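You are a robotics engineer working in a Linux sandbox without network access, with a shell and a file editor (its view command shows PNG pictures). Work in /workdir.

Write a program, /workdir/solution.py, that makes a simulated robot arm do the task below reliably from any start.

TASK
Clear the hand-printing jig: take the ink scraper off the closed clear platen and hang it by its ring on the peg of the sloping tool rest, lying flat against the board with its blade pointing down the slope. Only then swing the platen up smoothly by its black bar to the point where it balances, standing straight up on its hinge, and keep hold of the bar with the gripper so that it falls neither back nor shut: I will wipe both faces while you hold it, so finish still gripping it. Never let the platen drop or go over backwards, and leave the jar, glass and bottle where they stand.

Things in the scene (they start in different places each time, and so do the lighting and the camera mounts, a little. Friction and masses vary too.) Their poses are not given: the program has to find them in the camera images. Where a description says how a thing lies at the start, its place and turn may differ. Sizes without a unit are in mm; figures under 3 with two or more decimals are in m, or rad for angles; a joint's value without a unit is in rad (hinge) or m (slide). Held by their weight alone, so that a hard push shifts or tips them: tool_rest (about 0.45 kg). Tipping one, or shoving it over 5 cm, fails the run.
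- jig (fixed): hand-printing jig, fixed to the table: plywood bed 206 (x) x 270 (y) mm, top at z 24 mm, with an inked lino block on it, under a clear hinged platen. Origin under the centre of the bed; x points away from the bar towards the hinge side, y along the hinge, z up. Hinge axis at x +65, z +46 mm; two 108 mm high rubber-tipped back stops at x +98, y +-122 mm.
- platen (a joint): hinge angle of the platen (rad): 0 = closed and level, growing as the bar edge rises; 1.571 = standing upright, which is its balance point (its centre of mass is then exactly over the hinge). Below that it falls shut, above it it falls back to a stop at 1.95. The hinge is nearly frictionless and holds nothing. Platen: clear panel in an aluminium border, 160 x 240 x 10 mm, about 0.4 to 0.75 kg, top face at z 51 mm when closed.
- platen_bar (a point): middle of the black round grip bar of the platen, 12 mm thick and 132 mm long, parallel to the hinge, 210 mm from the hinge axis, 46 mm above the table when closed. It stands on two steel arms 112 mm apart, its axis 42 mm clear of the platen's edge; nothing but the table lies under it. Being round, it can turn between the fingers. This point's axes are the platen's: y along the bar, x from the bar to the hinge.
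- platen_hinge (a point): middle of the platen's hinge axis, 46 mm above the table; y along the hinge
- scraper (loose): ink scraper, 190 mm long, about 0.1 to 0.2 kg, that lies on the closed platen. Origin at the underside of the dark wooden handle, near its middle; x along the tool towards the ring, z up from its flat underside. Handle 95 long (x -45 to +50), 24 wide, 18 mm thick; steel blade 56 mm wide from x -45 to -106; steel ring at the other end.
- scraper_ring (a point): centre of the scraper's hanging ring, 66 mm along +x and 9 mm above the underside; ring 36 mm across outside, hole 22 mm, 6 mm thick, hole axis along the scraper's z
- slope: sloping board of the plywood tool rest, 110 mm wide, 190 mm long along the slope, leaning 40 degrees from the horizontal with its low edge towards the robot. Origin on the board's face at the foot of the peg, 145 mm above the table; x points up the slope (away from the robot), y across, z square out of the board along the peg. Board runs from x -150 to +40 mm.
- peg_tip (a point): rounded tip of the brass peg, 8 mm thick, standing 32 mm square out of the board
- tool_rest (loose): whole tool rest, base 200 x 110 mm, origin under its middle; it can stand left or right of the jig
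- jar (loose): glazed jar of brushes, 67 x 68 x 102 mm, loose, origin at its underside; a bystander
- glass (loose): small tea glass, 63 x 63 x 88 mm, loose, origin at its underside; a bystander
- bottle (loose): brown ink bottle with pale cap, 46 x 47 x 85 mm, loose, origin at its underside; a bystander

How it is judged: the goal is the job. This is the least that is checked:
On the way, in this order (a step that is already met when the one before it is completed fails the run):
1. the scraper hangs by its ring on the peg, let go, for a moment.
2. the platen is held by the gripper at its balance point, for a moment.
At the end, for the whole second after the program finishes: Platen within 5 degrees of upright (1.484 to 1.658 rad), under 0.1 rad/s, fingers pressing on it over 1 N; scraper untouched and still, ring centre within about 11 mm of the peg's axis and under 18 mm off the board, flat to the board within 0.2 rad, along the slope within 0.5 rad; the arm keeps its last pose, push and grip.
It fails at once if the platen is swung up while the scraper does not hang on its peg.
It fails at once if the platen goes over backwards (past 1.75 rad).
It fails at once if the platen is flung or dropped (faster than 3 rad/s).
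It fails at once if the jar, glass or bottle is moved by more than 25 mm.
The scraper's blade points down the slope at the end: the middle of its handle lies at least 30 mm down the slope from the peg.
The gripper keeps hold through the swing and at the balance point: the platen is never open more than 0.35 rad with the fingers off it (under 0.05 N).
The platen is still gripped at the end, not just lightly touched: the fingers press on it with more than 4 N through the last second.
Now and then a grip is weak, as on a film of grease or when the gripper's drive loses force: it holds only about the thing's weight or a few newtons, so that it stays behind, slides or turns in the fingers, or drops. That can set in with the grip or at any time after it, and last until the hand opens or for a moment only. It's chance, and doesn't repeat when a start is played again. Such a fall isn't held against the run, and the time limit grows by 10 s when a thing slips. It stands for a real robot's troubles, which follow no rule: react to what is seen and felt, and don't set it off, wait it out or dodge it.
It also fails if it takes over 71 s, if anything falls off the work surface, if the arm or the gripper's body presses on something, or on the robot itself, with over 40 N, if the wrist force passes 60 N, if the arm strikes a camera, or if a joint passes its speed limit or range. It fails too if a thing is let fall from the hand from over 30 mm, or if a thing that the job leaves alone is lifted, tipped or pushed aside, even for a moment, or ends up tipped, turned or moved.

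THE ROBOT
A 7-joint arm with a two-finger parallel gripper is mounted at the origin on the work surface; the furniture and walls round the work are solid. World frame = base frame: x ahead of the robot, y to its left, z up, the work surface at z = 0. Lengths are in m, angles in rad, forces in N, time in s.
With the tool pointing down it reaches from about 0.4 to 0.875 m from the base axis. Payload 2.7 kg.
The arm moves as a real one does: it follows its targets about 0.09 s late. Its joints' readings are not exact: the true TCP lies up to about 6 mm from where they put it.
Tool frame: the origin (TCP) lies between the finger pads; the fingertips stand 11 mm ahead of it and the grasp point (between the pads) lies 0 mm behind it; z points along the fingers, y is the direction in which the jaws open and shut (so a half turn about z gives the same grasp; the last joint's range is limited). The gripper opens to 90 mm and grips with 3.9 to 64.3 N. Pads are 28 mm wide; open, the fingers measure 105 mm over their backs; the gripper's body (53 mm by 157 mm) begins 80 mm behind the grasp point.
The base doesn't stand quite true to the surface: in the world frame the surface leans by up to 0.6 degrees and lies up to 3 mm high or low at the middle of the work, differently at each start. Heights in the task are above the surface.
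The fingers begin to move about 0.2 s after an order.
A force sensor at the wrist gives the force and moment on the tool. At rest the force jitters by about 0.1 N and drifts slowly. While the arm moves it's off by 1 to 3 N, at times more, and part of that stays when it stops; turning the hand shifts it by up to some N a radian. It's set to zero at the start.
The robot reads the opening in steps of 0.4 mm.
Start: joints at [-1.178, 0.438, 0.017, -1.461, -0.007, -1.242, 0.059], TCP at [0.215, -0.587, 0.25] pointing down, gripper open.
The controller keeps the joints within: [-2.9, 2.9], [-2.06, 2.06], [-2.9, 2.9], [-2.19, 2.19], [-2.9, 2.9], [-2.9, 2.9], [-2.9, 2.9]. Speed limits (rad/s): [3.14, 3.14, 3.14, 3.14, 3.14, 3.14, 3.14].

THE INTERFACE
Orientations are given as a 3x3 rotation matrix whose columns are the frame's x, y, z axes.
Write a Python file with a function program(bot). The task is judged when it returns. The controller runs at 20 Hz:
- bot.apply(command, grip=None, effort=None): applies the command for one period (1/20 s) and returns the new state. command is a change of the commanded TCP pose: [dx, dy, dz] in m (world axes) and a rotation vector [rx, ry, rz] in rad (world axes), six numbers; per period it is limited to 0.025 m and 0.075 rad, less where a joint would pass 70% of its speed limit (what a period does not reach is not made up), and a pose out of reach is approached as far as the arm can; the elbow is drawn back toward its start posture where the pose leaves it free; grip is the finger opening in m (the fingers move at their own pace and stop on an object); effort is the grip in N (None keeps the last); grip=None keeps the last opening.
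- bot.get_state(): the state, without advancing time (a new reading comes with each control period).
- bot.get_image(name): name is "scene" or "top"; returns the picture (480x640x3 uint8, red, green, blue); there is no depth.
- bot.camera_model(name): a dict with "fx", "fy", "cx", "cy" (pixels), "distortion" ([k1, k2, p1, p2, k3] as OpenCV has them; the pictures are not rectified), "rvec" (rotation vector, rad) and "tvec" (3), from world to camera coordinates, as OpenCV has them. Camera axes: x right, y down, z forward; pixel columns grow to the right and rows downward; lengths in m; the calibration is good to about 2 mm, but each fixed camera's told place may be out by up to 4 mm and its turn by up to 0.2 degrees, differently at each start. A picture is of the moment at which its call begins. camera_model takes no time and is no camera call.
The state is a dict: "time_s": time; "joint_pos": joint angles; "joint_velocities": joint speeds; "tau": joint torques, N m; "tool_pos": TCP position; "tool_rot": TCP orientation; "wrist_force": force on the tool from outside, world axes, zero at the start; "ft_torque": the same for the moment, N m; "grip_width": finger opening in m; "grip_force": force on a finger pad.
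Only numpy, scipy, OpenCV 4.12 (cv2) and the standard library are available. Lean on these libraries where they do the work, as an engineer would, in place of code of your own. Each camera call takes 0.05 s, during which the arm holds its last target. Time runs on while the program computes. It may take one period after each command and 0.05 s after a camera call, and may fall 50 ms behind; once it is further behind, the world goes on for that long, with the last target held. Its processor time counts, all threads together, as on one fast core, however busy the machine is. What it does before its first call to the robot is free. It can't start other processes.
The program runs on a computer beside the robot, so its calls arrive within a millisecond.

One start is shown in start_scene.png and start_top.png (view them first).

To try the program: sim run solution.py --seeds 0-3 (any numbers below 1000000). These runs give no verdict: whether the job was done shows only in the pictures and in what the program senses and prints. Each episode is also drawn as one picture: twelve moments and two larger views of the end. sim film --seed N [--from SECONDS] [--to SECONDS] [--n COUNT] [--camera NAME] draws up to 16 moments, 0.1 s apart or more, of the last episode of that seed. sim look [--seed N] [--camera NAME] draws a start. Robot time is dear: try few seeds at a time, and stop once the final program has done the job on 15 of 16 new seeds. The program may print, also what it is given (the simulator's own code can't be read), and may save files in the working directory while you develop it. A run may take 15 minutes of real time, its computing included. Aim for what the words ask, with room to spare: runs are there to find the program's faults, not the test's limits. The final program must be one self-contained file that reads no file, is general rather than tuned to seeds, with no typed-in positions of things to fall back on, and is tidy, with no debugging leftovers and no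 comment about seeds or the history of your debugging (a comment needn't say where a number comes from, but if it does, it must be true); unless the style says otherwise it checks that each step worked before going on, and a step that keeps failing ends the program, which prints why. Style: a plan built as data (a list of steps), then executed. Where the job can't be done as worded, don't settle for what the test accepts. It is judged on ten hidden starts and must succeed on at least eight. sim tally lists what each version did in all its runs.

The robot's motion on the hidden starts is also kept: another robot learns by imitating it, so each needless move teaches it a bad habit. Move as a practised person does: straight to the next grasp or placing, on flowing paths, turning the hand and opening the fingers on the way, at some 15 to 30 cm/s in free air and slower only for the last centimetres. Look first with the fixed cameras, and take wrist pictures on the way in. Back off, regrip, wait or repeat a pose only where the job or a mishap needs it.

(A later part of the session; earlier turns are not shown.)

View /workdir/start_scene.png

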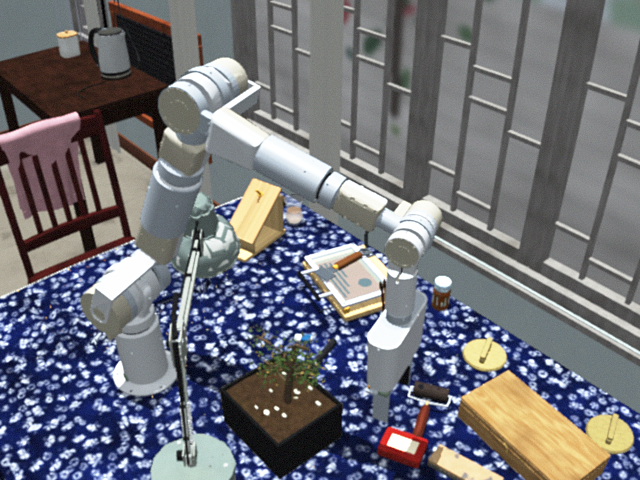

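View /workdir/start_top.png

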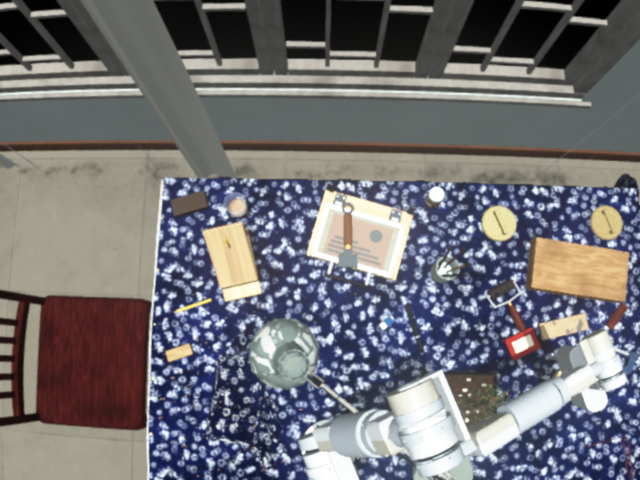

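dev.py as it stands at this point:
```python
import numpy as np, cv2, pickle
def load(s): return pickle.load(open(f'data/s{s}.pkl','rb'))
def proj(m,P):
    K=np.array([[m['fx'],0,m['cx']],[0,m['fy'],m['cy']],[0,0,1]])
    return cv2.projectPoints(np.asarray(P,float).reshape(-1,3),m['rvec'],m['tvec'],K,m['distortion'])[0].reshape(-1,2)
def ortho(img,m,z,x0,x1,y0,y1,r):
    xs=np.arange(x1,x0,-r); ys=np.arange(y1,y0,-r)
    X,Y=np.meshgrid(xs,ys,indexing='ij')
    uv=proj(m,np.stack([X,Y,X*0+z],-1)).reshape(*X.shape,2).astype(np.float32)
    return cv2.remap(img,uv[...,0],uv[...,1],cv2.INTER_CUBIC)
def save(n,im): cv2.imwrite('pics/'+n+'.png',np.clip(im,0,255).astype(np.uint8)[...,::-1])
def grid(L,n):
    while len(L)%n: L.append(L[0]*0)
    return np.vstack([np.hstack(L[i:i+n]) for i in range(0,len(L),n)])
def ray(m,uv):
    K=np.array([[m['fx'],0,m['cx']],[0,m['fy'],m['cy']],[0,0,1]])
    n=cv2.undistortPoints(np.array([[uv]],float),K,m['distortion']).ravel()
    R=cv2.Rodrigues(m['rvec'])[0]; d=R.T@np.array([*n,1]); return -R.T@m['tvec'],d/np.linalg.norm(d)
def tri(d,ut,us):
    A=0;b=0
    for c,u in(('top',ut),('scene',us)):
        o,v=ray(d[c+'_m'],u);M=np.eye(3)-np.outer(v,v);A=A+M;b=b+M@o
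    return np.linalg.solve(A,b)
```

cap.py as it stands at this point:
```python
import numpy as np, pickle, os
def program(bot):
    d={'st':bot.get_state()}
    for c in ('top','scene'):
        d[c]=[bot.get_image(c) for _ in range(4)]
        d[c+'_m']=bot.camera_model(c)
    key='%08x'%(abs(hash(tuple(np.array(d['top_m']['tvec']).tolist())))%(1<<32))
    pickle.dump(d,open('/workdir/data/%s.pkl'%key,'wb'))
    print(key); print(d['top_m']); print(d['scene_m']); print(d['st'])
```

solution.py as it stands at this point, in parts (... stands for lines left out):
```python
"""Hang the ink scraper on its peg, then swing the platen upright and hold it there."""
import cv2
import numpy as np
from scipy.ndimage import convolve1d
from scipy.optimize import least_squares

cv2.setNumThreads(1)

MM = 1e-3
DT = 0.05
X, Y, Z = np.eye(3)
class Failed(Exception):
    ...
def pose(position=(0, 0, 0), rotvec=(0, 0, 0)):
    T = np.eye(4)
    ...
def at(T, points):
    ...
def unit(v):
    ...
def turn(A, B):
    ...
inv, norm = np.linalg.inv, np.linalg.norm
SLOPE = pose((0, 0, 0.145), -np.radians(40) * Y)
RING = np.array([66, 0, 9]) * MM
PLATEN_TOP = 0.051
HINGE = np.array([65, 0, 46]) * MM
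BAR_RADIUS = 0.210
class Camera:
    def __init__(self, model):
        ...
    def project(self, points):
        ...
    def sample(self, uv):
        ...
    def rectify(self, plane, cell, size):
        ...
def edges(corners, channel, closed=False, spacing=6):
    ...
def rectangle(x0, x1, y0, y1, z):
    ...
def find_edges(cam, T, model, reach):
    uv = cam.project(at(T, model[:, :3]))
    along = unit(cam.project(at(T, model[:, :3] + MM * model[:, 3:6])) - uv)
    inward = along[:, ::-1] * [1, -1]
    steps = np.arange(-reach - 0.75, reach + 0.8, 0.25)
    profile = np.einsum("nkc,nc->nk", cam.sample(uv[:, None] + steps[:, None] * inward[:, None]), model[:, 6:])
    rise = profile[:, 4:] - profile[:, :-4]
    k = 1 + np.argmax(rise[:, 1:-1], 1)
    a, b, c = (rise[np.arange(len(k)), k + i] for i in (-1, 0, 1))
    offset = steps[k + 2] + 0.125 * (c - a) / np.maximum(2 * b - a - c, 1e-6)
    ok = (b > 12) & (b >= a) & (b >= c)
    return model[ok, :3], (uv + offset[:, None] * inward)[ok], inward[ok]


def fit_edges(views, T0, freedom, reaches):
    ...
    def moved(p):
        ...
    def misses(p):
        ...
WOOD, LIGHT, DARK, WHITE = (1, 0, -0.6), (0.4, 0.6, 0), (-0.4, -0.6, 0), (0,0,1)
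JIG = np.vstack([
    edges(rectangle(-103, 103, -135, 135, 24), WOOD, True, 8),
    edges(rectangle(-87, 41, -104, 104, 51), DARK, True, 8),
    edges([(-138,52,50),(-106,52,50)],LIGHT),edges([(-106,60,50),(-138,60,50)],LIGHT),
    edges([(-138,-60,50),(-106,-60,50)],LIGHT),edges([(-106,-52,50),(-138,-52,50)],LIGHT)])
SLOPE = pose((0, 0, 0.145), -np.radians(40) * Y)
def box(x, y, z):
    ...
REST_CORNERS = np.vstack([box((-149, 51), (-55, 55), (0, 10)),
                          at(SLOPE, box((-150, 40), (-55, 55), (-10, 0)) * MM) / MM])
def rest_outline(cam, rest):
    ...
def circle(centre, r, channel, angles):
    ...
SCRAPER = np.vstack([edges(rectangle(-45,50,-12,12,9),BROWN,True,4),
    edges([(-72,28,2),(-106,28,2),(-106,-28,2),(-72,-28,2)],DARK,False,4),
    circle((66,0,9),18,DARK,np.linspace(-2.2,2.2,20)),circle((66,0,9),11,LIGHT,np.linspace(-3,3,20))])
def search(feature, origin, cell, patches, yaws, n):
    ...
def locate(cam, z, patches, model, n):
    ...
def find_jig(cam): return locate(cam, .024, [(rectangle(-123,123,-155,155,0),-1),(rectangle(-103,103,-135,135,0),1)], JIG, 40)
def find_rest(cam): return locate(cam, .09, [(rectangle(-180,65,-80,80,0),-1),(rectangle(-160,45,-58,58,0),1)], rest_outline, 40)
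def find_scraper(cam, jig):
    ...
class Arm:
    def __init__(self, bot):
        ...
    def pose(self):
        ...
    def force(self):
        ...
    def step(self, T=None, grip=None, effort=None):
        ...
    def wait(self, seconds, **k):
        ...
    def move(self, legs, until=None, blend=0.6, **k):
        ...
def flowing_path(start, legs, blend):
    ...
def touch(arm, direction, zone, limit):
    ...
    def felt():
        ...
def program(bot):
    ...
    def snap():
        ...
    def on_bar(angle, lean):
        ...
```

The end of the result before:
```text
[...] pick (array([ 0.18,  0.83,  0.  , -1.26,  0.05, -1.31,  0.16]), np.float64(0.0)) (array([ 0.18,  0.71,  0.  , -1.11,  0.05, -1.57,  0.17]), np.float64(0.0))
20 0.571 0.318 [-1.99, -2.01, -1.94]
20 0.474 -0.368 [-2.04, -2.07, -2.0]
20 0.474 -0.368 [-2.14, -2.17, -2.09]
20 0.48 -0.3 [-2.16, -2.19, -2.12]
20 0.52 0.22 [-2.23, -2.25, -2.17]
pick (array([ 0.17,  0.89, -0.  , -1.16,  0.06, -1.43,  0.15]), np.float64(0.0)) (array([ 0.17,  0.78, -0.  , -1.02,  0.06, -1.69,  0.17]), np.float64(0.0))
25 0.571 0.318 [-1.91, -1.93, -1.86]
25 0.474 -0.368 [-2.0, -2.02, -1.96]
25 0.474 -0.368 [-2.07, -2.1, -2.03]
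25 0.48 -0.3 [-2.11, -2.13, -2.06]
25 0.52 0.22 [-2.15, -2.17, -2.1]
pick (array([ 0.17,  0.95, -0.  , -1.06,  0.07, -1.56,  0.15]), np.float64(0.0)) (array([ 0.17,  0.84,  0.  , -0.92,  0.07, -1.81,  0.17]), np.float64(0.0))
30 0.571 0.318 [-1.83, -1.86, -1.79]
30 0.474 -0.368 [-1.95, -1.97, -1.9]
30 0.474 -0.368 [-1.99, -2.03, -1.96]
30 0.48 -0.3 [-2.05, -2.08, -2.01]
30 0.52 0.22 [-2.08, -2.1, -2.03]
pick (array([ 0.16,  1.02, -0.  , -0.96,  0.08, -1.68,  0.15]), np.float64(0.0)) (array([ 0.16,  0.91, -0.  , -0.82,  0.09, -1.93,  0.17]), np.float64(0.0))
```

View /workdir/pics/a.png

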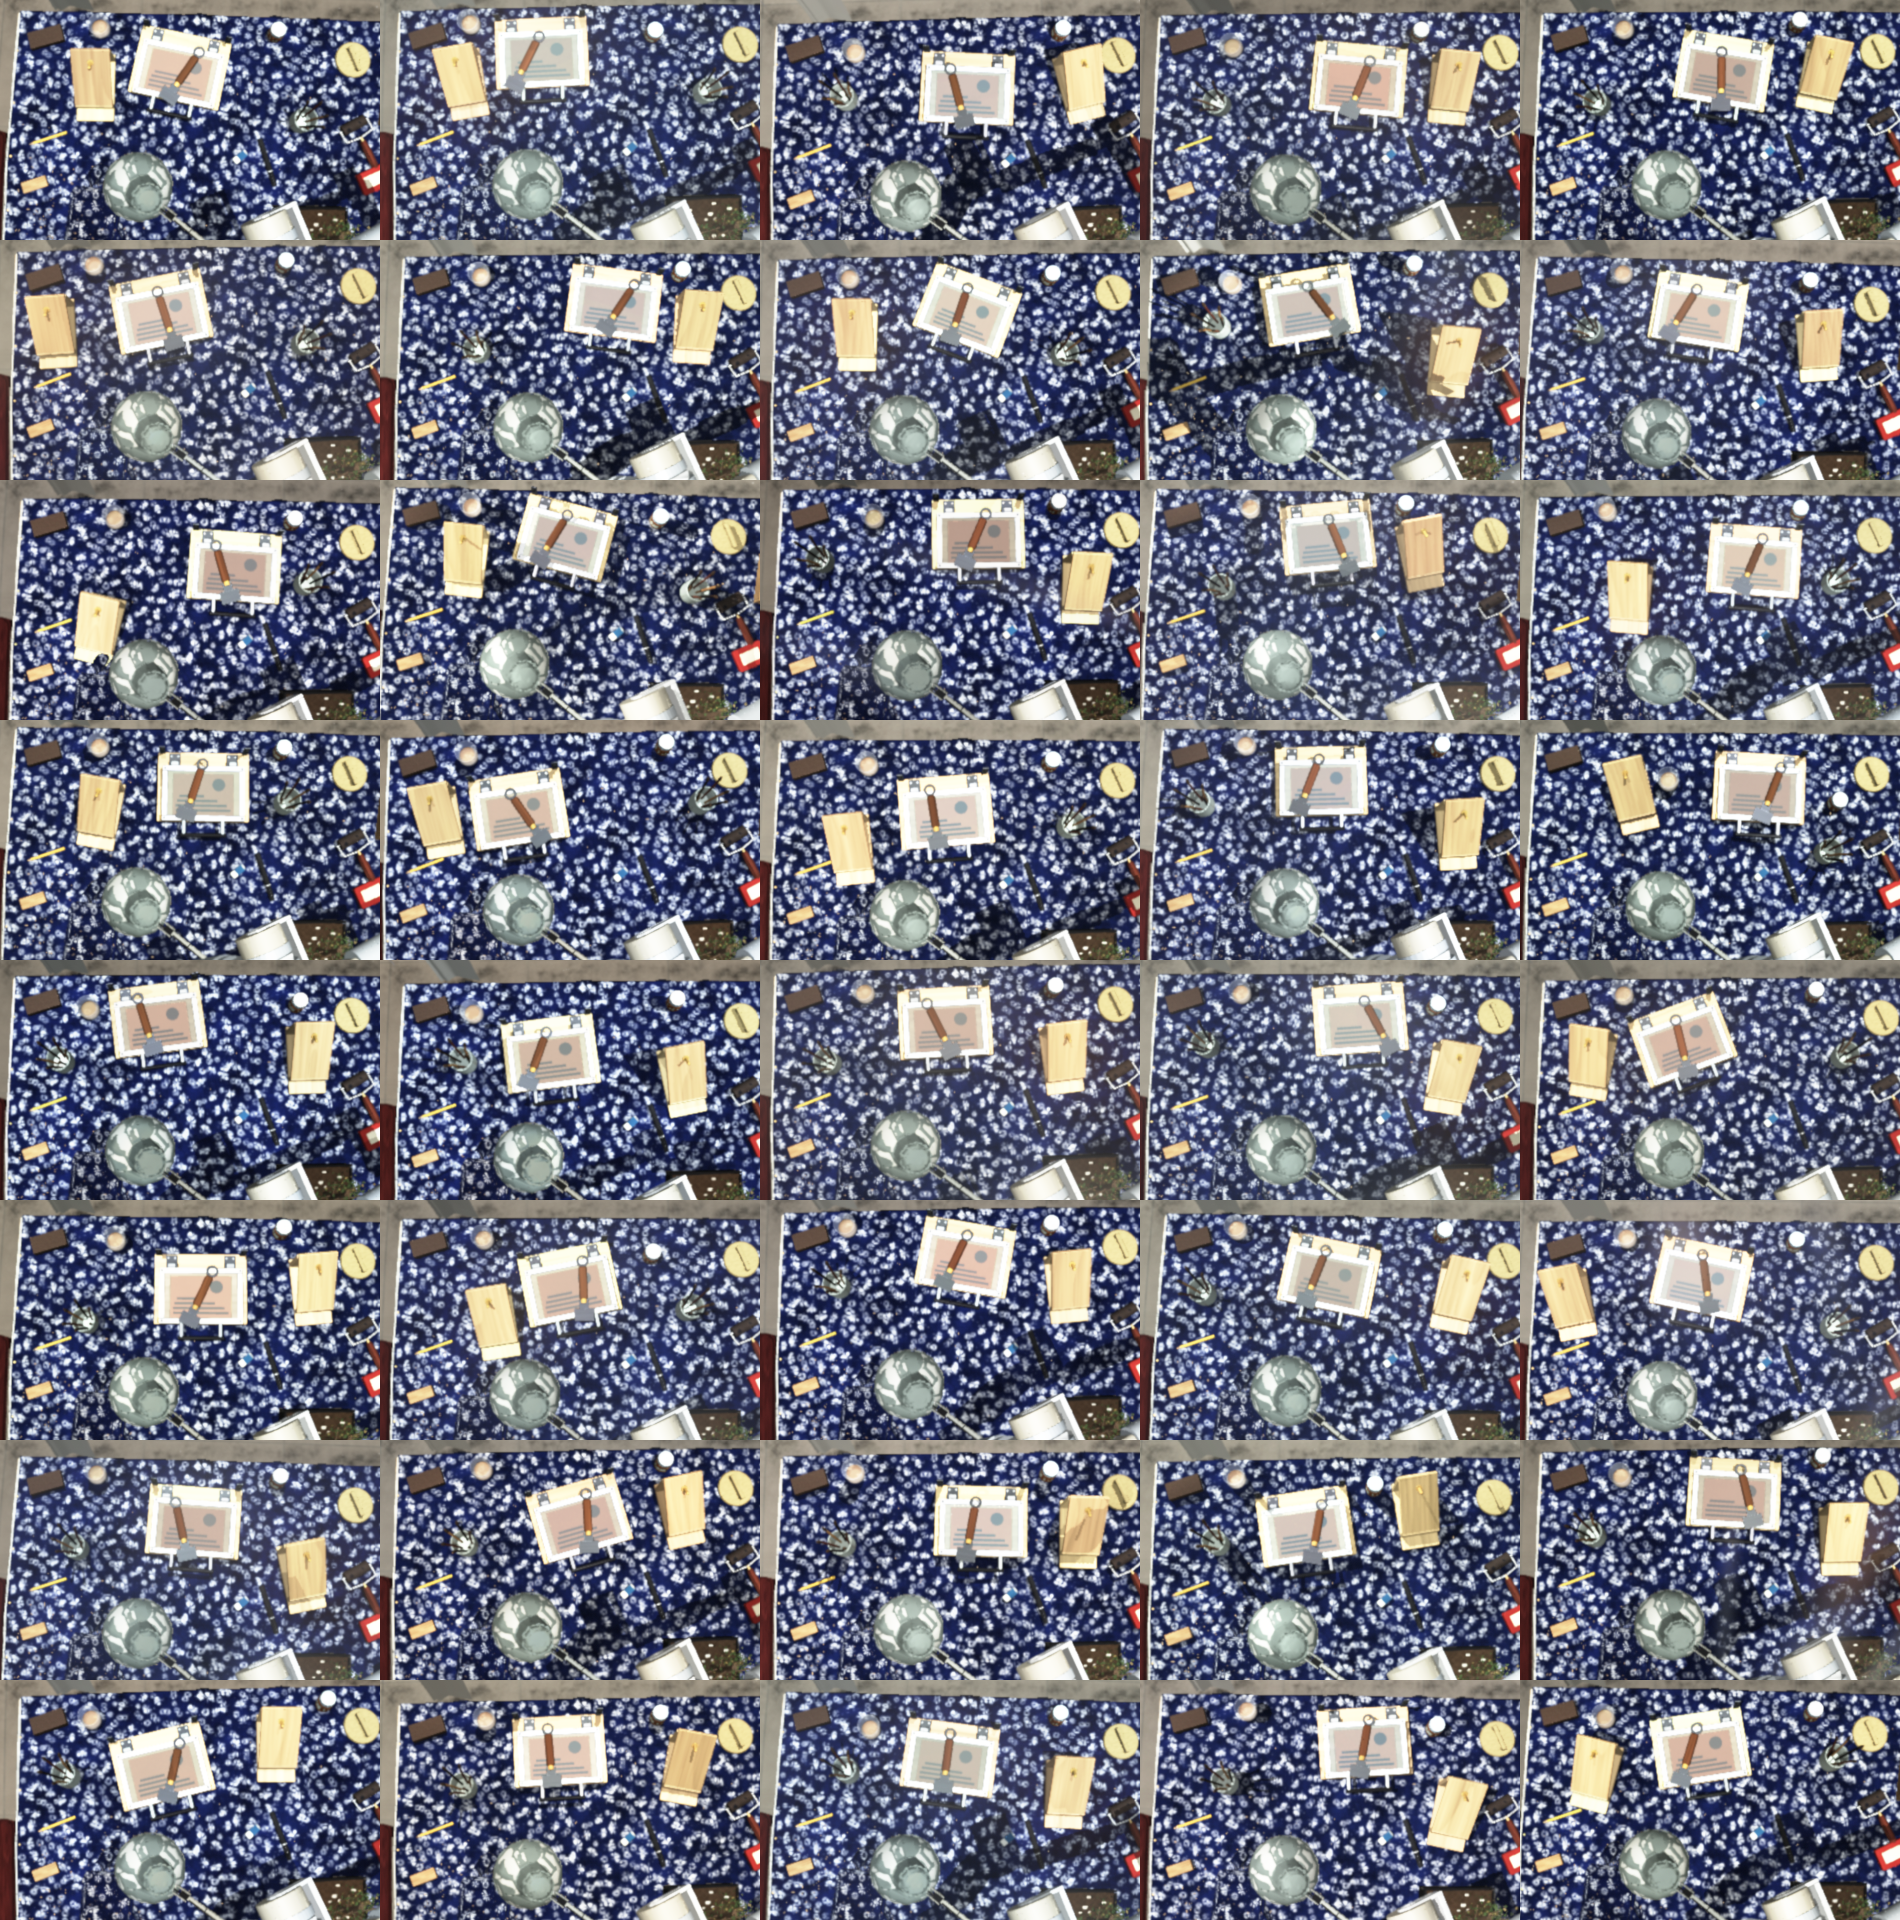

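```bash
cd /workdir; cat > solution.py <<'E'
"""Hang the ink scraper on its peg, then swing the platen upright and hold it there.

Poses are 4x4 matrices in metres. The things are found by fitting their outlines to the
pictures; heights are confirmed by touch. PLAN, at the end, lists the steps of the job.
"""
from collections import Counter, namedtuple

import cv2
import numpy as np
from numpy.linalg import inv, norm
from scipy.ndimage import convolve1d
from scipy.optimize import differential_evolution, least_squares
from scipy.spatial.transform import Rotation

cv2.setNumThreads(1)

MM = 1e-3
DEG = np.pi / 180
DT = 0.05
X, Y, Z = np.eye(3)


class Failed(Exception):
    """A step did not have the effect it should."""


class Lost(Failed):
    """The scraper is neither in the hand nor on the peg."""


# ---------------------------------------------------------------- geometry

def pose(position=(0, 0, 0), rotvec=(0, 0, 0)):
    T = np.eye(4)
    T[:3, :3] = cv2.Rodrigues(np.array(rotvec, float))[0]
    T[:3, 3] = position
    return T


def at(T, points):
    return np.asarray(points, float) @ T[:3, :3].T + T[:3, 3]


def unit(v):
    return v / np.maximum(norm(v, axis=-1, keepdims=True), 1e-9)


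def level(v):
    return v * (1, 1, 0)


def heading(v):
    return np.arctan2(v[1], v[0])


def turn(A, B):
    """World rotation vector that takes the orientation of A to that of B."""
    return Rotation.from_matrix(B[:3, :3] @ A[:3, :3].T).as_rotvec()


def beyond(value, band):
    """The part of a value that exceeds a dead band."""
    return value - np.clip(value, -band, band)


SLOPE_ANGLE = 40 * DEG
SLOPE = pose(145 * MM * Z, -SLOPE_ANGLE * Y)  # from the point of the table under the peg's foot
RING = np.array([66, 0, 9]) * MM
PLATEN_TOP = 51 * MM
BAR = np.array([-145, 0, 46]) * MM
SWING_RADIUS = 210 * MM

HOVER = 38 * MM          # scraper's underside over the board while the ring is lined up
TRAVEL_HEIGHT = 0.28     # clears the brushes in the jar
BAR_LEAN = 18 * DEG      # keeps the gripper's body away from the desk lamp by the base
BAR_DEPTH = 7 * MM       # leaves the bar room to roll along the pads
HANDLE_OPENING, HANDLE_EFFORT = 55 * MM, 40
BAR_OPENING, BAR_EFFORT = 40 * MM, 18


# ---------------------------------------------------------------- vision

# Weights on (red, green, blue) that rise on crossing an outline inwards.
WOOD, BROWN, LIGHT, DARK = (1, 0, -0.6), (1, -1.3, -0.2), (0.4, 0.6, 0), (-0.4, -0.6, 0)
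ON_TABLE = (0.02, 0.02, 0, 0, 0, 0.1)


class Camera:
    def __init__(self, bot, name):
        self.bot, self.name = bot, name
        model = bot.camera_model(name)
        self.K = np.array([[model["fx"], 0, model["cx"]], [0, model["fy"], model["cy"]], [0, 0, 1]])
        self.distortion = np.array(model["distortion"], float)
        self.rvec, self.tvec = np.array(model["rvec"], float), np.array(model["tvec"], float)
        self.centre = inv(pose(self.tvec, self.rvec))[:3, 3]

    def look(self):
        """Take a picture and rate each pixel as handle wood, steel and brass."""
        self.image = self.bot.get_image(self.name).astype(np.float32)
        r, g, b = cv2.split(self.image)
        self.brown = np.clip((r - 1.38 * np.maximum(g, b) - 2) / 8, 0, 1)
        self.steel = np.clip(2 - np.maximum(abs(b - r - 6) / 14, abs(g - 110) / 45), 0, 1)
        self.brass = np.clip((g - 1.25 * b - 25) / 30, 0, 1)

    def project(self, points):
        uv = cv2.projectPoints(points.reshape(-1, 3), self.rvec, self.tvec, self.K, self.distortion)[0]
        return uv.reshape(points.shape[:-1] + (2,))

    def grid(self, corner, cell, size):
        """Pixels of a level grid in the world, with its columns along x and its rows along y."""
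        H = (pose(self.tvec, self.rvec) @ pose(corner))[:3, [0, 1, 3]] * (cell, cell, 1)
        return cv2.initUndistortRectifyMap(self.K, self.distortion, inv(H), np.eye(3), size, cv2.CV_32FC2)[0]

    def align(self, T, outline, reach):
        """Shift this camera's model so that it sees a thing where the other camera found it."""
        _, inward, offsets, rise = edge_profiles(self, T, outline, 1.5 * reach)
        span = np.arange(-reach, reach + 0.1, 0.25)
        shifts = np.stack(np.meshgrid(span, span), -1).reshape(-1, 2)
        votes = sum(np.interp(shifts @ n, offsets, np.sqrt(np.maximum(r, 0))) for n, r in zip(inward, rise))
        self.K[:2, 2] += shifts[np.argmax(votes * (1 - 0.05 * norm(shifts / reach, axis=1) ** 2))]


def sample(image, uv):
    return cv2.remap(image, uv.astype(np.float32), None, cv2.INTER_CUBIC, borderMode=cv2.BORDER_REPLICATE)


def rectangle(x0, x1, y0, y1, z=0):
    return np.array([(x0, y0, z), (x1, y0, z), (x1, y1, z), (x0, y1, z), (x0, y0, z)], float)


def edges(lines, colour, spacing=4):
    """Outline rows (point, tangent, colour) along polylines in mm that have the inside on their left."""
    rows = []
    for line in map(np.array, lines):
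        for a, b in zip(line, line[1:]):
            length, tangent = norm(b - a), unit(b - a)
            rows += [(*(a + s * tangent) * MM, *tangent, *colour)
                     for s in np.linspace(4, length - 4, int(length / spacing))]
    return np.array(rows)


def tube(axis, tangents, radius, eye, colour):
    """Outline rows for both flanks of a round rod, as seen from `eye`."""
    out = radius * unit(np.cross(tangents, eye - axis))
    colours = np.tile(colour, (len(axis), 1))
    return np.vstack([np.c_[axis + out, tangents, colours], np.c_[axis - out, -tangents, colours]])


def jig_outline():
    arms = [line for y in (-56, 56)
            for line in ([(-138, y - 4, 48), (-106, y - 4, 48)], [(-106, y + 4, 48), (-138, y + 4, 48)])]
    return np.vstack([edges([rectangle(-103, 103, -135, 135, 24)], WOOD, 8),
                      edges([rectangle(-87, 41, -104, 104, 51)], DARK, 6),
                      edges(arms, LIGHT, 6)])


def rest_outline(cam, rest):
    """The edges of the tool rest that stand against the background."""
    def board(*points):
        return at(SLOPE, np.array(points) * MM) / MM

    eye = at(inv(rest @ SLOPE), cam.centre)
    end = -10 if eye[0] > 40 * MM else 0
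    sides = [board((40, 55, 0), (-150, 55, 0)), [(-149, -55, 0), (45, -55, 0)], [(-120, 55, 10), (-149, 55, 10)]]
    if eye[1] > 0:
        sides = [np.array(line)[::-1] * (1, -1, 1) for line in sides]
    return edges(sides + [board((40, -55, end), (40, 55, end)), [(-149, 55, 0), (-149, -55, 0)]], WOOD)


def ring_outline(cam, scraper):
    a = np.linspace(-2.2, 2.2, 20)
    spokes = np.c_[np.cos(a), np.sin(a), 0 * a]
    return tube(RING + 14.5 * MM * spokes, np.cross(Z, spokes), 3.5 * MM, at(inv(scraper), cam.centre), DARK)


def handle_outline(cam, scraper):
    axis = np.linspace((-38, 0, 9), (42, 0, 9), 20) * MM
    return tube(axis, np.tile(X, (20, 1)), 11.5 * MM, at(inv(scraper), cam.centre), BROWN)


def edge_profiles(cam, T, outline, reach):
    """How much the colour rises inwards, up to `reach` pixels to either side of each outline point."""
    uv = cam.project(at(T, outline[:, :3]))
    along = unit(cam.project(at(T, outline[:, :3] + MM * outline[:, 3:6])) - uv)
    inward = along[:, ::-1] * (1, -1)
    offsets = np.arange(-reach - 0.75, reach + 0.8, 0.25)
    colours = sample(cam.image, uv[:, None] + offsets[:, None] * inward[:, None])
    profile = np.einsum("nkc,nc->nk", colours, outline[:, 6:])
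    return uv, inward, offsets[2:-2], profile[:, 4:] - profile[:, :-4]


def find_edges(cam, T, outline, reach):
    """The outline points that have an edge nearby, with that edge's pixel and normal."""
    uv, inward, offsets, rise = edge_profiles(cam, T, outline, reach)
    k = 1 + np.argmax(rise[:, 1:-1], axis=1)
    a, b, c = (rise[np.arange(len(k)), k + i] for i in (-1, 0, 1))
    uv = uv + (offsets[k] + 0.125 * (c - a) / np.maximum(2 * b - a - c, 1e-3))[:, None] * inward
    brown_inside = sample(cam.brown, (uv + 3 * inward)[None])[0] > 0.4
    seen = (b > 10) & (b >= a) & (b >= c) & (brown_inside | np.any(outline[:, 6:] != BROWN, axis=1))
    return outline[seen, :3], uv[seen], inward[seen]


def fit(views, guess, freedom, reaches=(4, 2.5, 1.5)):
    """Move a pose until its (camera, outline) views lie on the pictures' edges.

    `freedom` is how far it may be off along and about its own axes. Returns the pose and,
    for each view, the share of the outline that was found.
    """
    axes = np.diag(freedom)[:, np.flatnonzero(freedom)]

    def moved(p):
        return guess @ pose(*np.split(axes @ p, 2))

    def misses(p):
        T = moved(p)
        return [np.sum((cam.project(at(T, points)) - uv) * normals, axis=1) if len(points) else np.zeros(0)
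                for cam, points, uv, normals in found]

    p = np.zeros(axes.shape[1])
    for reach in reaches:
        found = [(cam, *find_edges(cam, moved(p), outline, reach)) for cam, outline in views]
        p = least_squares(lambda q: np.concatenate(misses(q) + [0.2 * q] * 16), p,
                          loss="soft_l1", f_scale=0.2 * reach, max_nfev=10).x
    return moved(p), [np.sum(abs(m) < 0.8) / len(outline) for m, (_, outline) in zip(misses(p), views)]


def find_patch(cam, feature, height, extent, margin, yaws):
    """Level pose in the work area at which a rectangle (mm) is fullest of a feature and its margin emptiest."""
    corner, cell = np.array([0.25, -0.65, height]), 5 * MM
    plan_view = sample(feature.astype(np.float32), cam.grid(corner, cell, (130, 260)))
    inner, outer = rectangle(*extent), rectangle(*np.add(extent, (-margin, margin) * 2))
    half = int(norm(outer, axis=1).max() * MM / cell) + 1
    candidates = []
    for yaw in yaws:
        kernel = np.zeros((2 * half + 1,) * 2, np.float32)
        for corners, value in ((outer, -1), (inner, 1)):
            cells = at(pose(rotvec=yaw * Z), corners * MM)[:, :2] / cell + half
            cv2.fillConvexPoly(kernel, np.int32(np.round(cells * 16)), value, shift=4)
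        kernel /= np.where(kernel > 0, np.sum(kernel > 0), np.sum(kernel < 0))
        _, score, _, (i, j) = cv2.minMaxLoc(cv2.filter2D(plan_view, -1, kernel, borderType=cv2.BORDER_REPLICATE))
        candidates.append((score, pose(corner + cell * np.array([i, j, 0]), yaw * Z)))
    return max(candidates, key=lambda c: c[0])[1]


def pale(cam):
    red, _, blue = cv2.split(cam.image)
    return (red > 110) & (red > blue - 4)


def find_jig(top):
    rough = find_patch(top, pale(top), 0.024, (-103, 103, -135, 135), 20, np.arange(-48, 49, 4) * DEG)
    rough[2, 3] = 0
    jig, (found,) = fit([(top, jig_outline())], rough, ON_TABLE)
    if found < 0.4:
        raise Failed("the jig is not to be seen")
    return jig


def find_rest(top):
    rough = find_patch(top, pale(top), 0.09, (-156, 49, -58, 58), 20, np.arange(-48, 49, 4) * DEG)
    rough[2, 3] = 0
    rest, (found,) = fit([(top, rest_outline(top, rough))], rough, ON_TABLE, (5, 3, 1.5))
    if found < 0.4:
        raise Failed("the tool rest is not to be seen")
    return rest


def search_scraper(cams, pivot, guess, spans):
    """The scraper pose that best matches the pictures' colours.

    It is sought within `spans` of `guess`: along x, y, z and about y of the frame `pivot`.
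    """
    a = np.linspace(-2, 2, 7)
    probes = [("brown", 1.0, [(x, 0, 9) for x in np.linspace(-37, 45, 12)]),
              ("brown", -0.4, [(x, y, 9) for x in (-30, 0, 35) for y in (-22, 22)]),
              ("brown", -0.4, [(x, 0, 9) for x in (-62, -50, 56, 68)]),
              ("brass", 0.15, [(-48, 0, 12)]),
              ("steel", 0.25, [(x, y, 1) for x in (-98, -80) for y in (-18, 0, 18)]),
              ("steel", 0.3, RING / MM + 14.5 * np.c_[np.cos(a), np.sin(a), 0 * a])]
    points = at(inv(pivot) @ guess, np.vstack([p for _, _, p in probes]) * MM)
    cuts = np.cumsum([len(p) for _, _, p in probes])[:-1]

    def mismatch(p):
        R = Rotation.from_rotvec(np.outer(p[3], Y)).as_matrix()
        world = at(pivot, points @ R.transpose(0, 2, 1) + p[:3].T[:, None])
        score = sum(weight * sample(getattr(cam, feature), uv).mean(axis=1) for cam in cams
                    for (feature, weight, _), uv in zip(probes, np.split(cam.project(world), cuts, axis=1)))
        return 0.1 * abs(p[3]) - score

    best = differential_evolution(mismatch, [(-s, s) for s in spans], popsize=30, maxiter=40, rng=0,
                                  polish=False, vectorized=True, updating="deferred")
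    return pivot @ pose(best.x[:3], best.x[3] * Y) @ inv(pivot) @ guess, -best.fun


# ---------------------------------------------------------------- motion

def flowing_path(start, legs, blend):
    """One pose per period along (goal, speed) legs, with corners and changes of speed rounded off.

    A goal is a pose, or a point at which the hand just goes on turning towards the next pose.
    """
    turn_rate = 0.9
    goals = [start] + [goal for goal, _ in legs]
    points = np.array([g[:3, 3] if g.ndim == 2 else g for g in goals])
    lengths = norm(np.diff(points, axis=0), axis=1) + 1e-6
    distance = np.r_[0, np.cumsum(lengths)]
    poses = [i for i, g in enumerate(goals) if g.ndim == 2]
    turns = np.array([turn(start, goals[i]) for i in poses])
    turns = np.column_stack([np.interp(distance, distance[poses], c) for c in turns.T])
    durations = np.maximum(lengths / [speed for _, speed in legs], norm(np.diff(turns, axis=0), axis=1) / turn_rate)
    times = np.r_[0, np.cumsum(durations)]
    half = round(blend / DT / 2)
    ticks = np.arange(1 - half, np.ceil(times[-1] / DT) + half + 1) * DT
    track = np.column_stack([np.interp(ticks, times, c) for c in np.c_[points, turns].T])
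    window = np.hanning(2 * half + 3)[1:-1]
    track = convolve1d(track, window / window.sum(), axis=0, mode="nearest")
    orientation = pose(-start[:3, 3]) @ start
    return [pose(row[:3], row[3:]) @ orientation for row in track]


class Arm:
    def __init__(self, bot):
        self.bot = bot
        self.read(bot.get_state())
        self.target = self.pose
        self.opening = self.effort = None

    def read(self, state):
        self.pose = pose(state["tool_pos"])
        self.pose[:3, :3] = state["tool_rot"]
        self.force = np.array(state["wrist_force"])
        self.width, self.squeeze = state["grip_width"], state["grip_force"]
        self.wrist_roll = state["joint_pos"][-1]

    def fingers(self, opening, effort=None):
        """Order the fingers; they move while the arm goes on."""
        self.opening, self.effort = opening, effort

    def step(self, T):
        command = np.r_[T[:3, 3] - self.target[:3, 3], turn(self.target, T)]
        self.read(self.bot.apply(command, self.opening, self.effort))
        self.target = T

    def follow(self, poses, until=None):
        """Returns whether `until` came true, which cuts the motion short."""
        for T in poses:
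            self.step(T)
            if until and until():
                return True
        return False

    def move(self, legs, until=None, blend=0.6):
        return self.follow(flowing_path(self.target, legs, blend), until)

    def wait(self, seconds, until=None):
        return self.follow([self.target] * round(seconds / DT), until)

    def feels(self, direction, start):
        """A test for a sudden push along `direction`, finer once the hand has come down past `start`."""
        pushes = []

        def test():
            pushes.append(self.force @ direction)
            limit = 2.5 if (self.pose[:3, 3] - start) @ direction < 0 else 7
            return pushes[-1] - np.median(pushes[-9:]) > limit
        return test

    def ease_off(self, direction, gap):
        """Stop pressing on what was touched and stand `gap` off it."""
        self.step(pose(((self.pose - self.target)[:3, 3] @ direction + gap) * direction) @ self.target)


# ---------------------------------------------------------------- the job

class Job:
    def __init__(self, bot):
        self.arm = Arm(bot)
        self.top, self.side = Camera(bot, "top"), Camera(bot, "scene")
        self.rise = 0.0  # how much higher the arm feels things than the cameras see them
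        self.bar_nudges = [0.0, -8 * MM, 8 * MM]

    # ---- seeing

    def fit_scraper(self, guess, freedom, stereo=False):
        """The scraper's pose, and the shares found of its ring and handle from above (and of its handle sideways)."""
        views = [(self.top, ring_outline(self.top, guess)), (self.top, handle_outline(self.top, guess))]
        if stereo:
            views.append((self.side, handle_outline(self.side, guess)))
        return fit(views, guess, freedom, (4, 2.5, 1.5, 1.5))

    def over_peg(self, height):
        """The scraper parallel to the board, `height` off it, with its ring on the peg's axis."""
        return self.rest @ SLOPE @ pose((-RING[0], 0, height))

    def on_peg(self):
        self.top.look()
        scraper, (ring, _) = self.fit_scraper(self.over_peg(0) @ pose(-4 * MM * X), ON_TABLE)
        return ring > 0.4 and norm(at(inv(self.rest @ SLOPE) @ scraper, RING)[:2]) < 11 * MM

    def survey(self):
        top = self.top
        top.look()
        self.side.look()
        self.jig, self.rest = find_jig(top), find_rest(top)
        self.side.align(self.jig, jig_outline(), 6)
        on_jig = np.zeros_like(top.brown)
        cv2.fillConvexPoly(on_jig, np.int32(top.project(at(self.jig, rectangle(-110, 110, -135, 135, 60) * MM))), 1)
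        self.brown_clutter = cv2.dilate(top.brown * (1 - on_jig), np.ones((3, 3)))
        rough = find_patch(top, top.brown * on_jig, PLATEN_TOP + RING[2], (-42, 50, -9, 9), 12,
                           heading(self.jig[:, 0]) + np.arange(-88, 89, 4) * DEG)
        rough[2, 3] = PLATEN_TOP
        for guess in (rough, rough @ pose(8 * MM * X, np.pi * Z)):
            self.scraper, found = self.fit_scraper(guess, ON_TABLE)
            if min(found) > 0.45:
                return
        raise Failed("the scraper is not to be seen on the platen")

    def find_fallen_scraper(self):
        """Take the arm out of both cameras' view of where the scraper fell, and find how it lies."""
        arm, top = self.arm, self.top
        here = arm.target[:3, 3]
        aside = pose(rotvec=(heading(here) + 0.45) * Z) @ pose((0.62, 0, TRAVEL_HEIGHT), np.pi * X)
        arm.fingers(BAR_OPENING)
        arm.move([(arm.target @ pose(-0.04 * Z), 0.15), (level(here) + 0.25 * Z, 0.25), (aside, 0.28)])
        top.look()
        self.side.look()
        self.rest = find_rest(top)
        rough = find_patch(top, top.brown * (1 - self.brown_clutter), 0.07, (-42, 50, -9, 9), 12,
                           np.arange(-88, 89, 4) * DEG)
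        guess, score = max((search_scraper((top, self.side), T, T, (0.035, 0.025, 0.08, 1.0))
                            for T in (rough, rough @ pose(8 * MM * X, np.pi * Z))), key=lambda c: c[1])
        self.scraper, (_, handle, _) = self.fit_scraper(guess, (0.003, 0.01, 0.01, 0, 0.1, 0.1), stereo=True)
        if score < 0.9 or handle < 0.3:
            raise Failed("the fallen scraper is not to be seen")
        place = level(self.scraper[:3, 3])
        if not 0.4 < norm(place) < 0.8 or unit(level(self.scraper[:3, 0])) @ unit(place) < -0.7:
            raise Failed("the scraper has fallen where the hand cannot take it")

    # ---- the scraper

    def holds_handle(self):
        return 16 * MM < self.arm.width < 28 * MM

    def grasp_scraper(self):
        """Reach down until the fingertips touch what the scraper lies on, and close on the handle's middle."""
        arm = self.arm
        # The hand leans so that, over the slope, it stands just clear of the top camera's view of the ring.
        eye = at(inv(self.rest), self.top.centre)
        lean = min(SLOPE_ANGLE - np.arctan2(-eye[0], eye[2]) - 6 * DEG, 27 * DEG)
        pad_corner = (11 * np.cos(lean) + 14 * np.sin(lean)) * MM
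        grasp = self.scraper @ pose((-4 * MM, 0, pad_corner), lean * Y) @ pose(rotvec=np.pi * X)
        here, goal, up = arm.target[:3, 3], grasp[:3, 3], self.scraper[:3, 2]
        legs = [(pose(12 * MM * up) @ grasp, 0.15), (pose(-18 * MM * up) @ grasp, 0.02)]
        away = level(here - goal)
        if norm(away) > 0.15:
            over = level(goal) + 0.11 * unit(away) + TRAVEL_HEIGHT * Z
            legs = [(level(2 * here + over) / 3 + TRAVEL_HEIGHT * Z, 0.3), (over, 0.3),
                    (pose(0.07 * up) @ grasp, 0.28)] + legs
        arm.fingers(HANDLE_OPENING)
        touched = arm.move(legs, arm.feels(up, goal + 13 * MM * up))
        self.rise = (arm.pose - grasp)[:3, 3] @ up
        if not touched or self.rise > 14 * MM:
            arm.ease_off(up, 2 * MM)
            raise Lost("the fingers did not come down beside the handle")
        arm.fingers(0, HANDLE_EFFORT)
        arm.ease_off(up, 1 * MM)
        arm.wait(1.0, lambda: self.holds_handle() and arm.squeeze > HANDLE_EFFORT / 2)
        if not self.holds_handle():
            raise Lost("the fingers did not close on the handle")
        self.pick = arm.pose
        self.held = inv(arm.pose) @ pose(self.rise * up) @ self.scraper

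    def carry_scraper(self):
        """Lift it clear of the jig and the glass and bring it over the peg, tilting it on the way."""
        arm = self.arm
        hover = pose(self.rise * Z) @ self.over_peg(HOVER) @ inv(self.held)
        start = arm.target[:3, 3]
        ahead = unit(level(hover[:3, 3] - start))
        approach = pose(0.07 * Z - 0.05 * ahead + 0.02 * self.rest[:3, 0]) @ hover
        clear = level(start) + 0.03 * ahead + max(0.18, start[2] + 0.06) * Z
        if arm.move([(pose(0.03 * Z) @ arm.target, 0.12), (clear, 0.22), (approach, 0.25), (hover, 0.15)],
                    lambda: not self.holds_handle()):
            if arm.pose[2, 3] - start[2] < 0.05:
                raise Failed("the scraper stayed behind")
            raise Lost("the scraper slipped out of the fingers")
        arm.wait(0.1)

    def reopen(self):
        arm = self.arm
        arm.fingers(HANDLE_OPENING)
        arm.wait(1.0, lambda: arm.width > 0.7 * HANDLE_OPENING)

    def sight_scraper(self):
        """The held scraper's pose as the cameras see it, even if it has slid or turned in the fingers."""
        arm = self.arm
        if not self.holds_handle():
            raise Lost("the scraper slipped out of the fingers")
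        self.top.look()
        self.side.look()
        self.side.align(self.rest, rest_outline(self.side, self.rest), 2)
        hand = pose(-self.rise * Z) @ arm.pose
        freedom = (0.008, 0.008, 0.003, 0, 0.04, 0.02)
        seen, (ring, _, handle) = self.fit_scraper(hand @ self.held, freedom, stereo=True)
        if ring < 0.6 or handle < 0.15:
            guess, _ = search_scraper((self.top, self.side), hand, hand @ self.held, (0.045, 0.012, 0.025, 1.3))
            slipped, (ring_slipped, _, handle_slipped) = self.fit_scraper(guess, freedom, stereo=True)
            if ring_slipped + handle_slipped > ring + handle + 0.1:
                seen, ring = slipped, ring_slipped
        if ring < 0.35:
            raise Failed("the ring is not to be seen")
        self.held = inv(hand) @ seen
        return seen

    def line_up_ring(self):
        """Look at the ring over the peg. Small errors are taken up on the way down, a slip is put right first."""
        for _ in range(3):
            seen, wanted = self.sight_scraper(), self.over_peg(HOVER)
            if norm(at(seen, RING) - at(wanted, RING)) < 16 * MM and norm(turn(seen, wanted)) < 8 * DEG:
                return
            hover = pose(self.rise * Z) @ wanted @ inv(self.held)
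            self.arm.move([(pose(15 * MM * wanted[:3, 2]) @ hover, 0.1), (hover, 0.06)], blend=0.4)
            self.arm.wait(0.1)
        raise Failed("the ring does not stay over the peg")

    def thread_ring(self):
        """Lower the scraper along the peg until it lies on the board."""
        arm = self.arm
        normal = (self.rest @ SLOPE)[:3, 2]

        def hand(height, sag=0.0):
            return pose(self.rise * Z) @ self.over_peg(height) @ pose(-sag * X) @ inv(self.held)

        contact = arm.feels(normal, arm.pose[:3, 3])
        arm.move([(hand(32 * MM), 0.04), (hand(21 * MM), 0.03), (hand(5 * MM, 2 * MM), 0.045),
                  (hand(-8 * MM, 2 * MM), 0.01)], lambda: contact() or not self.holds_handle(), blend=0.3)
        height = (arm.pose - hand(0))[:3, 3] @ normal
        arm.ease_off(normal, 1 * MM)
        if self.holds_handle() and (height > 14 * MM or not self.on_peg()):
            raise Failed("the ring did not go over the peg")

    def back_off_peg(self):
        self.arm.move([(pose(self.rise * Z) @ self.over_peg(HOVER) @ inv(self.held), 0.06)], blend=0.3)
        self.arm.wait(0.1)

    def release_scraper(self):
        arm = self.arm
        arm.fingers(BAR_OPENING)
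        if not arm.wait(1.0, lambda: arm.width > 30 * MM):
            raise Failed("the fingers did not open")

    def confirm_hung(self):
        if not self.on_peg():
            raise Lost("the scraper does not hang on its peg")

    # ---- the platen

    def holds_bar(self):
        return 8 * MM < self.arm.width < 14 * MM

    def hand_on_bar(self, bar, lean):
        orientation = pose(-self.jig[:3, 3]) @ self.jig @ pose(rotvec=lean * Y) @ pose(rotvec=self.quarter_turn * Z)
        return pose(bar) @ orientation @ pose(-BAR_DEPTH * Z, np.pi * X)

    def reach_bar(self):
        arm = self.arm
        self.quarter_turn = -np.copysign(np.pi / 2, arm.wrist_roll)
        grasp = self.hand_on_bar(at(self.jig, BAR + (self.bar_nudges[0] - MM) * X) + self.rise * Z, BAR_LEAN)
        legs = [(grasp @ pose(-0.035 * Z), 0.18), (grasp, 0.05)]
        if norm((grasp - arm.target)[:2, 3]) > 0.1:
            legs = [(arm.target @ pose(-0.035 * Z), 0.12), (at(arm.target, -0.035 * Z) + 0.035 * Z, 0.2),
                    (grasp @ pose(-0.12 * Z), 0.25)] + legs
        arm.fingers(BAR_OPENING)
        if arm.move(legs, arm.feels(Z, at(grasp, -0.032 * Z))):
            self.bar_nudges = np.roll(self.bar_nudges, -1)
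            arm.ease_off(Z, 2 * MM)
            raise Failed("a finger struck something on the way to the bar")

    def grip_bar(self):
        """Close on the bar, giving way sideways so that the hand centres itself on it."""
        arm = self.arm
        self.idle_force = arm.force
        jaws = arm.target[:3, 1]
        arm.fingers(0, BAR_EFFORT)
        for _ in range(round(2.0 / DT)):
            arm.step(pose(0.07 * MM * beyond((arm.force - self.idle_force) @ jaws, 2) * jaws) @ arm.target)
            if self.holds_bar() and arm.width < 12.5 * MM and arm.squeeze > BAR_EFFORT / 2:
                arm.ease_off(jaws, 0)
                self.hinge = at(arm.target, -BAR_DEPTH * Z) + SWING_RADIUS * self.jig[:3, 0]
                self.angle, self.give = 0.0, np.zeros(2)
                return
        raise Failed("the fingers got no firm hold of the bar")

    def arc(self, goal):
        """Hand poses that take the platen to an angle, giving way along its radius and its hinge."""
        forward, along = self.jig[:3, 0], self.jig[:3, 1]
        start = self.angle
        for s in np.linspace(0, 1, round((1.0 + 1.4 * abs(goal - start)) / DT) + 1)[1:]:
            self.angle = start + (goal - start) * s * s * (3 - 2 * s)
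            outward = np.sin(self.angle) * Z - np.cos(self.angle) * forward
            axes = np.array([outward, along])
            strain = axes @ (self.arm.force - self.idle_force) - (2 * np.sin(self.angle), 0)
            self.give = np.clip(self.give + 0.06 * MM * beyond(strain, np.array([1.5, 4])), -12 * MM, 12 * MM)
            yield self.hand_on_bar(self.hinge + SWING_RADIUS * outward + self.give @ axes,
                                   BAR_LEAN * (1 - self.angle / (np.pi / 2)))

    def swing_platen(self):
        arm = self.arm

        def slipping():
            return not self.holds_bar() or (self.angle < 0.3 and arm.squeeze < BAR_EFFORT / 3)

        if arm.follow(self.arc(np.pi / 2), slipping):
            raise Failed("the grip on the bar gave way")

    def hold_platen(self):
        arm = self.arm
        arm.wait(0.4)
        if not self.holds_bar() or arm.squeeze < BAR_EFFORT / 3:
            raise Failed("the bar is not held firmly")
        if abs(unit(at(arm.pose, -BAR_DEPTH * Z) - self.hinge) @ self.jig[:3, 0]) > np.sin(3 * DEG):
            raise Failed("the platen does not stand upright")

    def put_platen_down(self):
        """Lower the platen if it is still held, and open the fingers for a fresh grip."""
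        arm = self.arm
        if self.holds_bar():
            arm.follow(self.arc(0.0), lambda: not self.holds_bar())
        self.let_go_of_bar()

    def let_go_of_bar(self):
        arm = self.arm
        arm.fingers(BAR_OPENING)
        arm.wait(1.0, lambda: arm.width > 0.9 * BAR_OPENING)


# After a failure the step's remedy, if any, is applied and the plan goes on from `resume`.
Step = namedtuple("Step", "name action remedy resume")
PLAN = [
    Step("survey", Job.survey, None, "survey"),
    Step("grasp scraper", Job.grasp_scraper, Job.reopen, "grasp scraper"),
    Step("carry scraper", Job.carry_scraper, Job.reopen, "grasp scraper"),
    Step("line up ring", Job.line_up_ring, None, "line up ring"),
    Step("thread ring", Job.thread_ring, Job.back_off_peg, "line up ring"),
    Step("release scraper", Job.release_scraper, None, "release scraper"),
    Step("reach bar", Job.reach_bar, None, "reach bar"),
    Step("confirm hung", Job.confirm_hung, None, "confirm hung"),
    Step("grip bar", Job.grip_bar, Job.let_go_of_bar, "grip bar"),
    Step("swing platen", Job.swing_platen, Job.put_platen_down, "reach bar"),
    Step("hold platen", Job.hold_platen, Job.put_platen_down, "reach bar"),
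]
WHEN_LOST = (Job.find_fallen_scraper, "grasp scraper")
MAX_TRIES = 4


def program(bot):
    job = Job(bot)
    names = [step.name for step in PLAN]
    failures = Counter()
    index = 0
    while index < len(PLAN):
        step = PLAN[index]
        try:
            step.action(job)
            index += 1
        except Failed as trouble:
            print(f"{step.name}: {trouble}")
            failures[step.name] += 1
            remedy, resume = WHEN_LOST if isinstance(trouble, Lost) else (step.remedy, step.resume)
            try:
                if failures[step.name] == MAX_TRIES:
                    raise Failed(f"'{step.name}' failed {MAX_TRIES} times")
                if remedy:
                    remedy(job)
            except Failed as reason:
                print(f"Stopping: {reason}.")
                return
            index = names.index(resume)
    print("The scraper hangs on its peg and the platen is held upright.")
E
cat > wrap.txt <<'E'

_program = program
class _Rec:
    def __init__(s, bot):
        s.b = bot; s.log = []; s.im = []; s.marks = []; s.hook=None
    def apply(s, c, grip=None, effort=None):
        if HOOK: grip,effort=HOOK(s,grip,effort)
        st = s.b.apply(c, grip, effort); s.log.append((np.array(c), grip, effort, st)); return st
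    def get_state(s): return s.b.get_state()
    def camera_model(s, n): return s.b.camera_model(n)
    def get_image(s, n):
        st = s.b.get_state(); im = s.b.get_image(n); s.im.append((n, st, im, s.cur)); return im
HOOK=None
def program(bot):
    import pickle
    np.set_printoptions(precision=1, suppress=True)
    r = _Rec(bot)
    key='%08x'%(abs(hash(tuple(np.array(bot.camera_model('top')['tvec']).tolist())))%(1<<32)); r.key=int(key,16)
    print(key); ms={n+'_m':bot.camera_model(n) for n in ('top','scene')}
    out=[]; fits=[]
    def wrap(name,f):
        def g(job):
            r.cur=name; r.job=job; n=r.n0=len(r.log); f0=job.arm.force
            try: f(job)
            finally:
                t=r.log[-1][3]['time_s'] if r.log else 0
                pk=max([norm(l[3]['wrist_force']-f0) for l in r.log[n:]]+[0])
                ex=''
                if name=='grasp scraper': ex=' rise %.1f'%(job.rise*1e3)
                if name=='thread ring': ex=' ring %s'%(at(inv(job.rest@SLOPE)@pose(-job.rise*Z)@job.arm.pose@job.held,RING)*1e3)
                if name=='grip bar' and hasattr(job,'hinge'): ex=' hinge %s'%(at(inv(job.jig),job.hinge)*1e3-(65,0,46))
                if name=='hold platen': ex=' give %s F %s g %.0f'%(job.give*1e3,job.arm.force-job.idle_force,job.arm.squeeze)
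                out.append('%s@%.1f F%.0f%s'%(name.split()[0],t,pk,ex))
                r.marks.append((t,name,{k:v for k,v in vars(job).items() if k in('jig','rest','scraper','held','rise','hinge')}))
        return g
    for i,s in enumerate(PLAN): PLAN[i]=s._replace(action=wrap(s.name,s.action))
    fs=Job.fit_scraper
    def fs2(job,*a,**k):
        T,f=fs(job,*a,**k); fits.append((r.cur,len(r.im),T,f,job.side.K.copy()))
        S=job.rest@SLOPE
        out.append('[%s%s]'%(np.int32(np.array(f)*100),'' if r.cur=='survey' else ' %s %s'%(at(inv(S)@T,RING)*1e3,S[:3,:3].T@turn(S,T)/DEG))); return T,f
    Job.fit_scraper=fs2
    try:
        _program(r); r.cur='end'
        r.get_image('top'); r.get_image('scene')
    finally:
        print(' | '.join(out))
        w=[l[3]['time_s'] for l in r.log if l[1]==0 and l[3]['grip_force']<0.5*l[2] and (.0105<l[3]['grip_width']<.012 or .023<l[3]['grip_width']<.0242)]
        if len(w)>3: print('WEAK',np.array(w))
        pickle.dump(dict(log=r.log, im=r.im, marks=r.marks, fits=fits, **ms), open('/workdir/data/%s.pkl' % key, 'wb'))
E
cat > off.py <<'E'
from dev import *; import solution as S; from solution import *; import time
np.set_printoptions(precision=2,suppress=True)
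class B:
    def __init__(s,d): s.d=d
    def get_state(s): return s.d['st']
    def camera_model(s,n): return s.d[n+'_m']
    def get_image(s,n): return s.d[n][0]
if __name__=='__main__':
  for s in range(12):
    d=load(s); j=Job(B(d)); K=j.side.K.copy(); t=time.process_time(); j.survey(); t=time.process_time()-t
    T,f=j.fit_scraper(j.scraper,(.01,.01,.01,0,.1,.1),True); K1=j.side.K.copy()
    j.side.align(j.rest,rest_outline(j.side,j.rest),2)
    t1=time.process_time();G,sc=search_scraper((j.top,j.side),j.scraper,j.scraper,(.035,.025,.08,1));t1=time.process_time()-t1
    F=j.scraper@pose(.008*X,np.pi*Z)
    print(s,round(t,2),(K1-K)[:2,2],(j.side.K-K1)[:2,2],np.array(f),(T-j.scraper)[:3,3]*1e3,turn(j.scraper,T)/DEG,'DE',(G-j.scraper)[:3,3]*1e3,np.array([sc,search_scraper((j.top,j.side),F,F,(.035,.025,.08,1))[1],t1]))
E
python3 off.py
```

```text
0 0.25 [-1.   -1.25] [0.5 0. ] [0.88 0.97 0.57] [ 0.04  0.03 -0.25] [-0.08  0.21 -0.04] DE [-0.16  0.83  4.95] [2.92 2.5  0.08]
1 0.26 [ 2.25 -0.25] [ 0.25 -0.75] [1.   1.   0.97] [ 0.09 -0.05 -0.02] [0.09 1.06 0.02] DE [ 1.28  0.38 -2.84] [3.23 2.66 0.05]
2 0.25 [-2.5  -0.25] [0. 0.] [0.95 1.   1.  ] [ 0.    0.02 -0.02] [-0.07 -0.14 -0.  ] DE [-4.49 -3.99  4.41] [3.28 2.55 0.08]
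3 0.24 [0. 0.] [-1.25 -0.75] [0.97 0.97 1.  ] [-0.13  0.13  0.28] [-0.15 -0.48 -0.09] DE [ 1.64 -0.05 -2.85] [3.36 2.67 0.06]
4 0.28 [-0.25 -0.5 ] [ 0.25 -1.5 ] [1.   1.   0.88] [-0.15 -0.05  1.38] [0.25 0.86 0.05] DE [ 0.74  0.61 -3.59] [3.26 2.6  0.06]
5 0.25 [0.   0.25] [ 0.5 -0.5] [1.   0.97 0.97] [ 0.04 -0.08  0.35] [0.73 0.88 0.1 ] DE [ 0.62  0.84 -0.52] [3.33 2.54 0.07]
6 0.26 [-1.  -1.5] [-1.25 -1.25] [1.   0.8  0.82] [-0.07 -0.1   0.91] [0.33 1.06 0.11] DE [ 3.59  0.4  -2.36] [2.7  2.3  0.07]
7 0.27 [-0.75  0.75] [ 0. -1.] [1.   0.97 0.95] [-0.13 -0.01  0.79] [0.   0.26 0.04] DE [ 2.12  0.57 -0.56] [3.39 2.72 0.07]
8 0.23 [ 1.75 -0.75] [ 0.25 -2.  ] [0.75 0.97 0.95] [-0.38 -0.06  1.82] [0.03 0.58 0.01] DE [ 0.95 -0.37 -0.75] [3.34 2.71 0.06]
9 0.24 [-2.5  -0.75] [ 0.25 -0.5 ] [0.95 1.   0.9 ] [0.01 0.06 0.11] [-0.29  0.48 -0.04] DE [-0.02  0.25  3.52] [3.16 2.6  0.06]
10 0.24 [ 0.5 -1.5] [ 0.5 -1. ] [0.97 0.95 0.95] [ 0.12  0.01 -0.36] [-0.07  0.84 -0.1 ] DE [ 1.84 -1.27 -0.06] [3.2  2.63 0.06]
11 0.23 [0.5  1.25] [ 0.   -0.25] [1.   0.97 0.97] [-0.1   0.03  0.79] [-0.13 -0.14 -0.  ] DE [-0.92 -0.36  0.96] [3.45 2.57 0.05]
```

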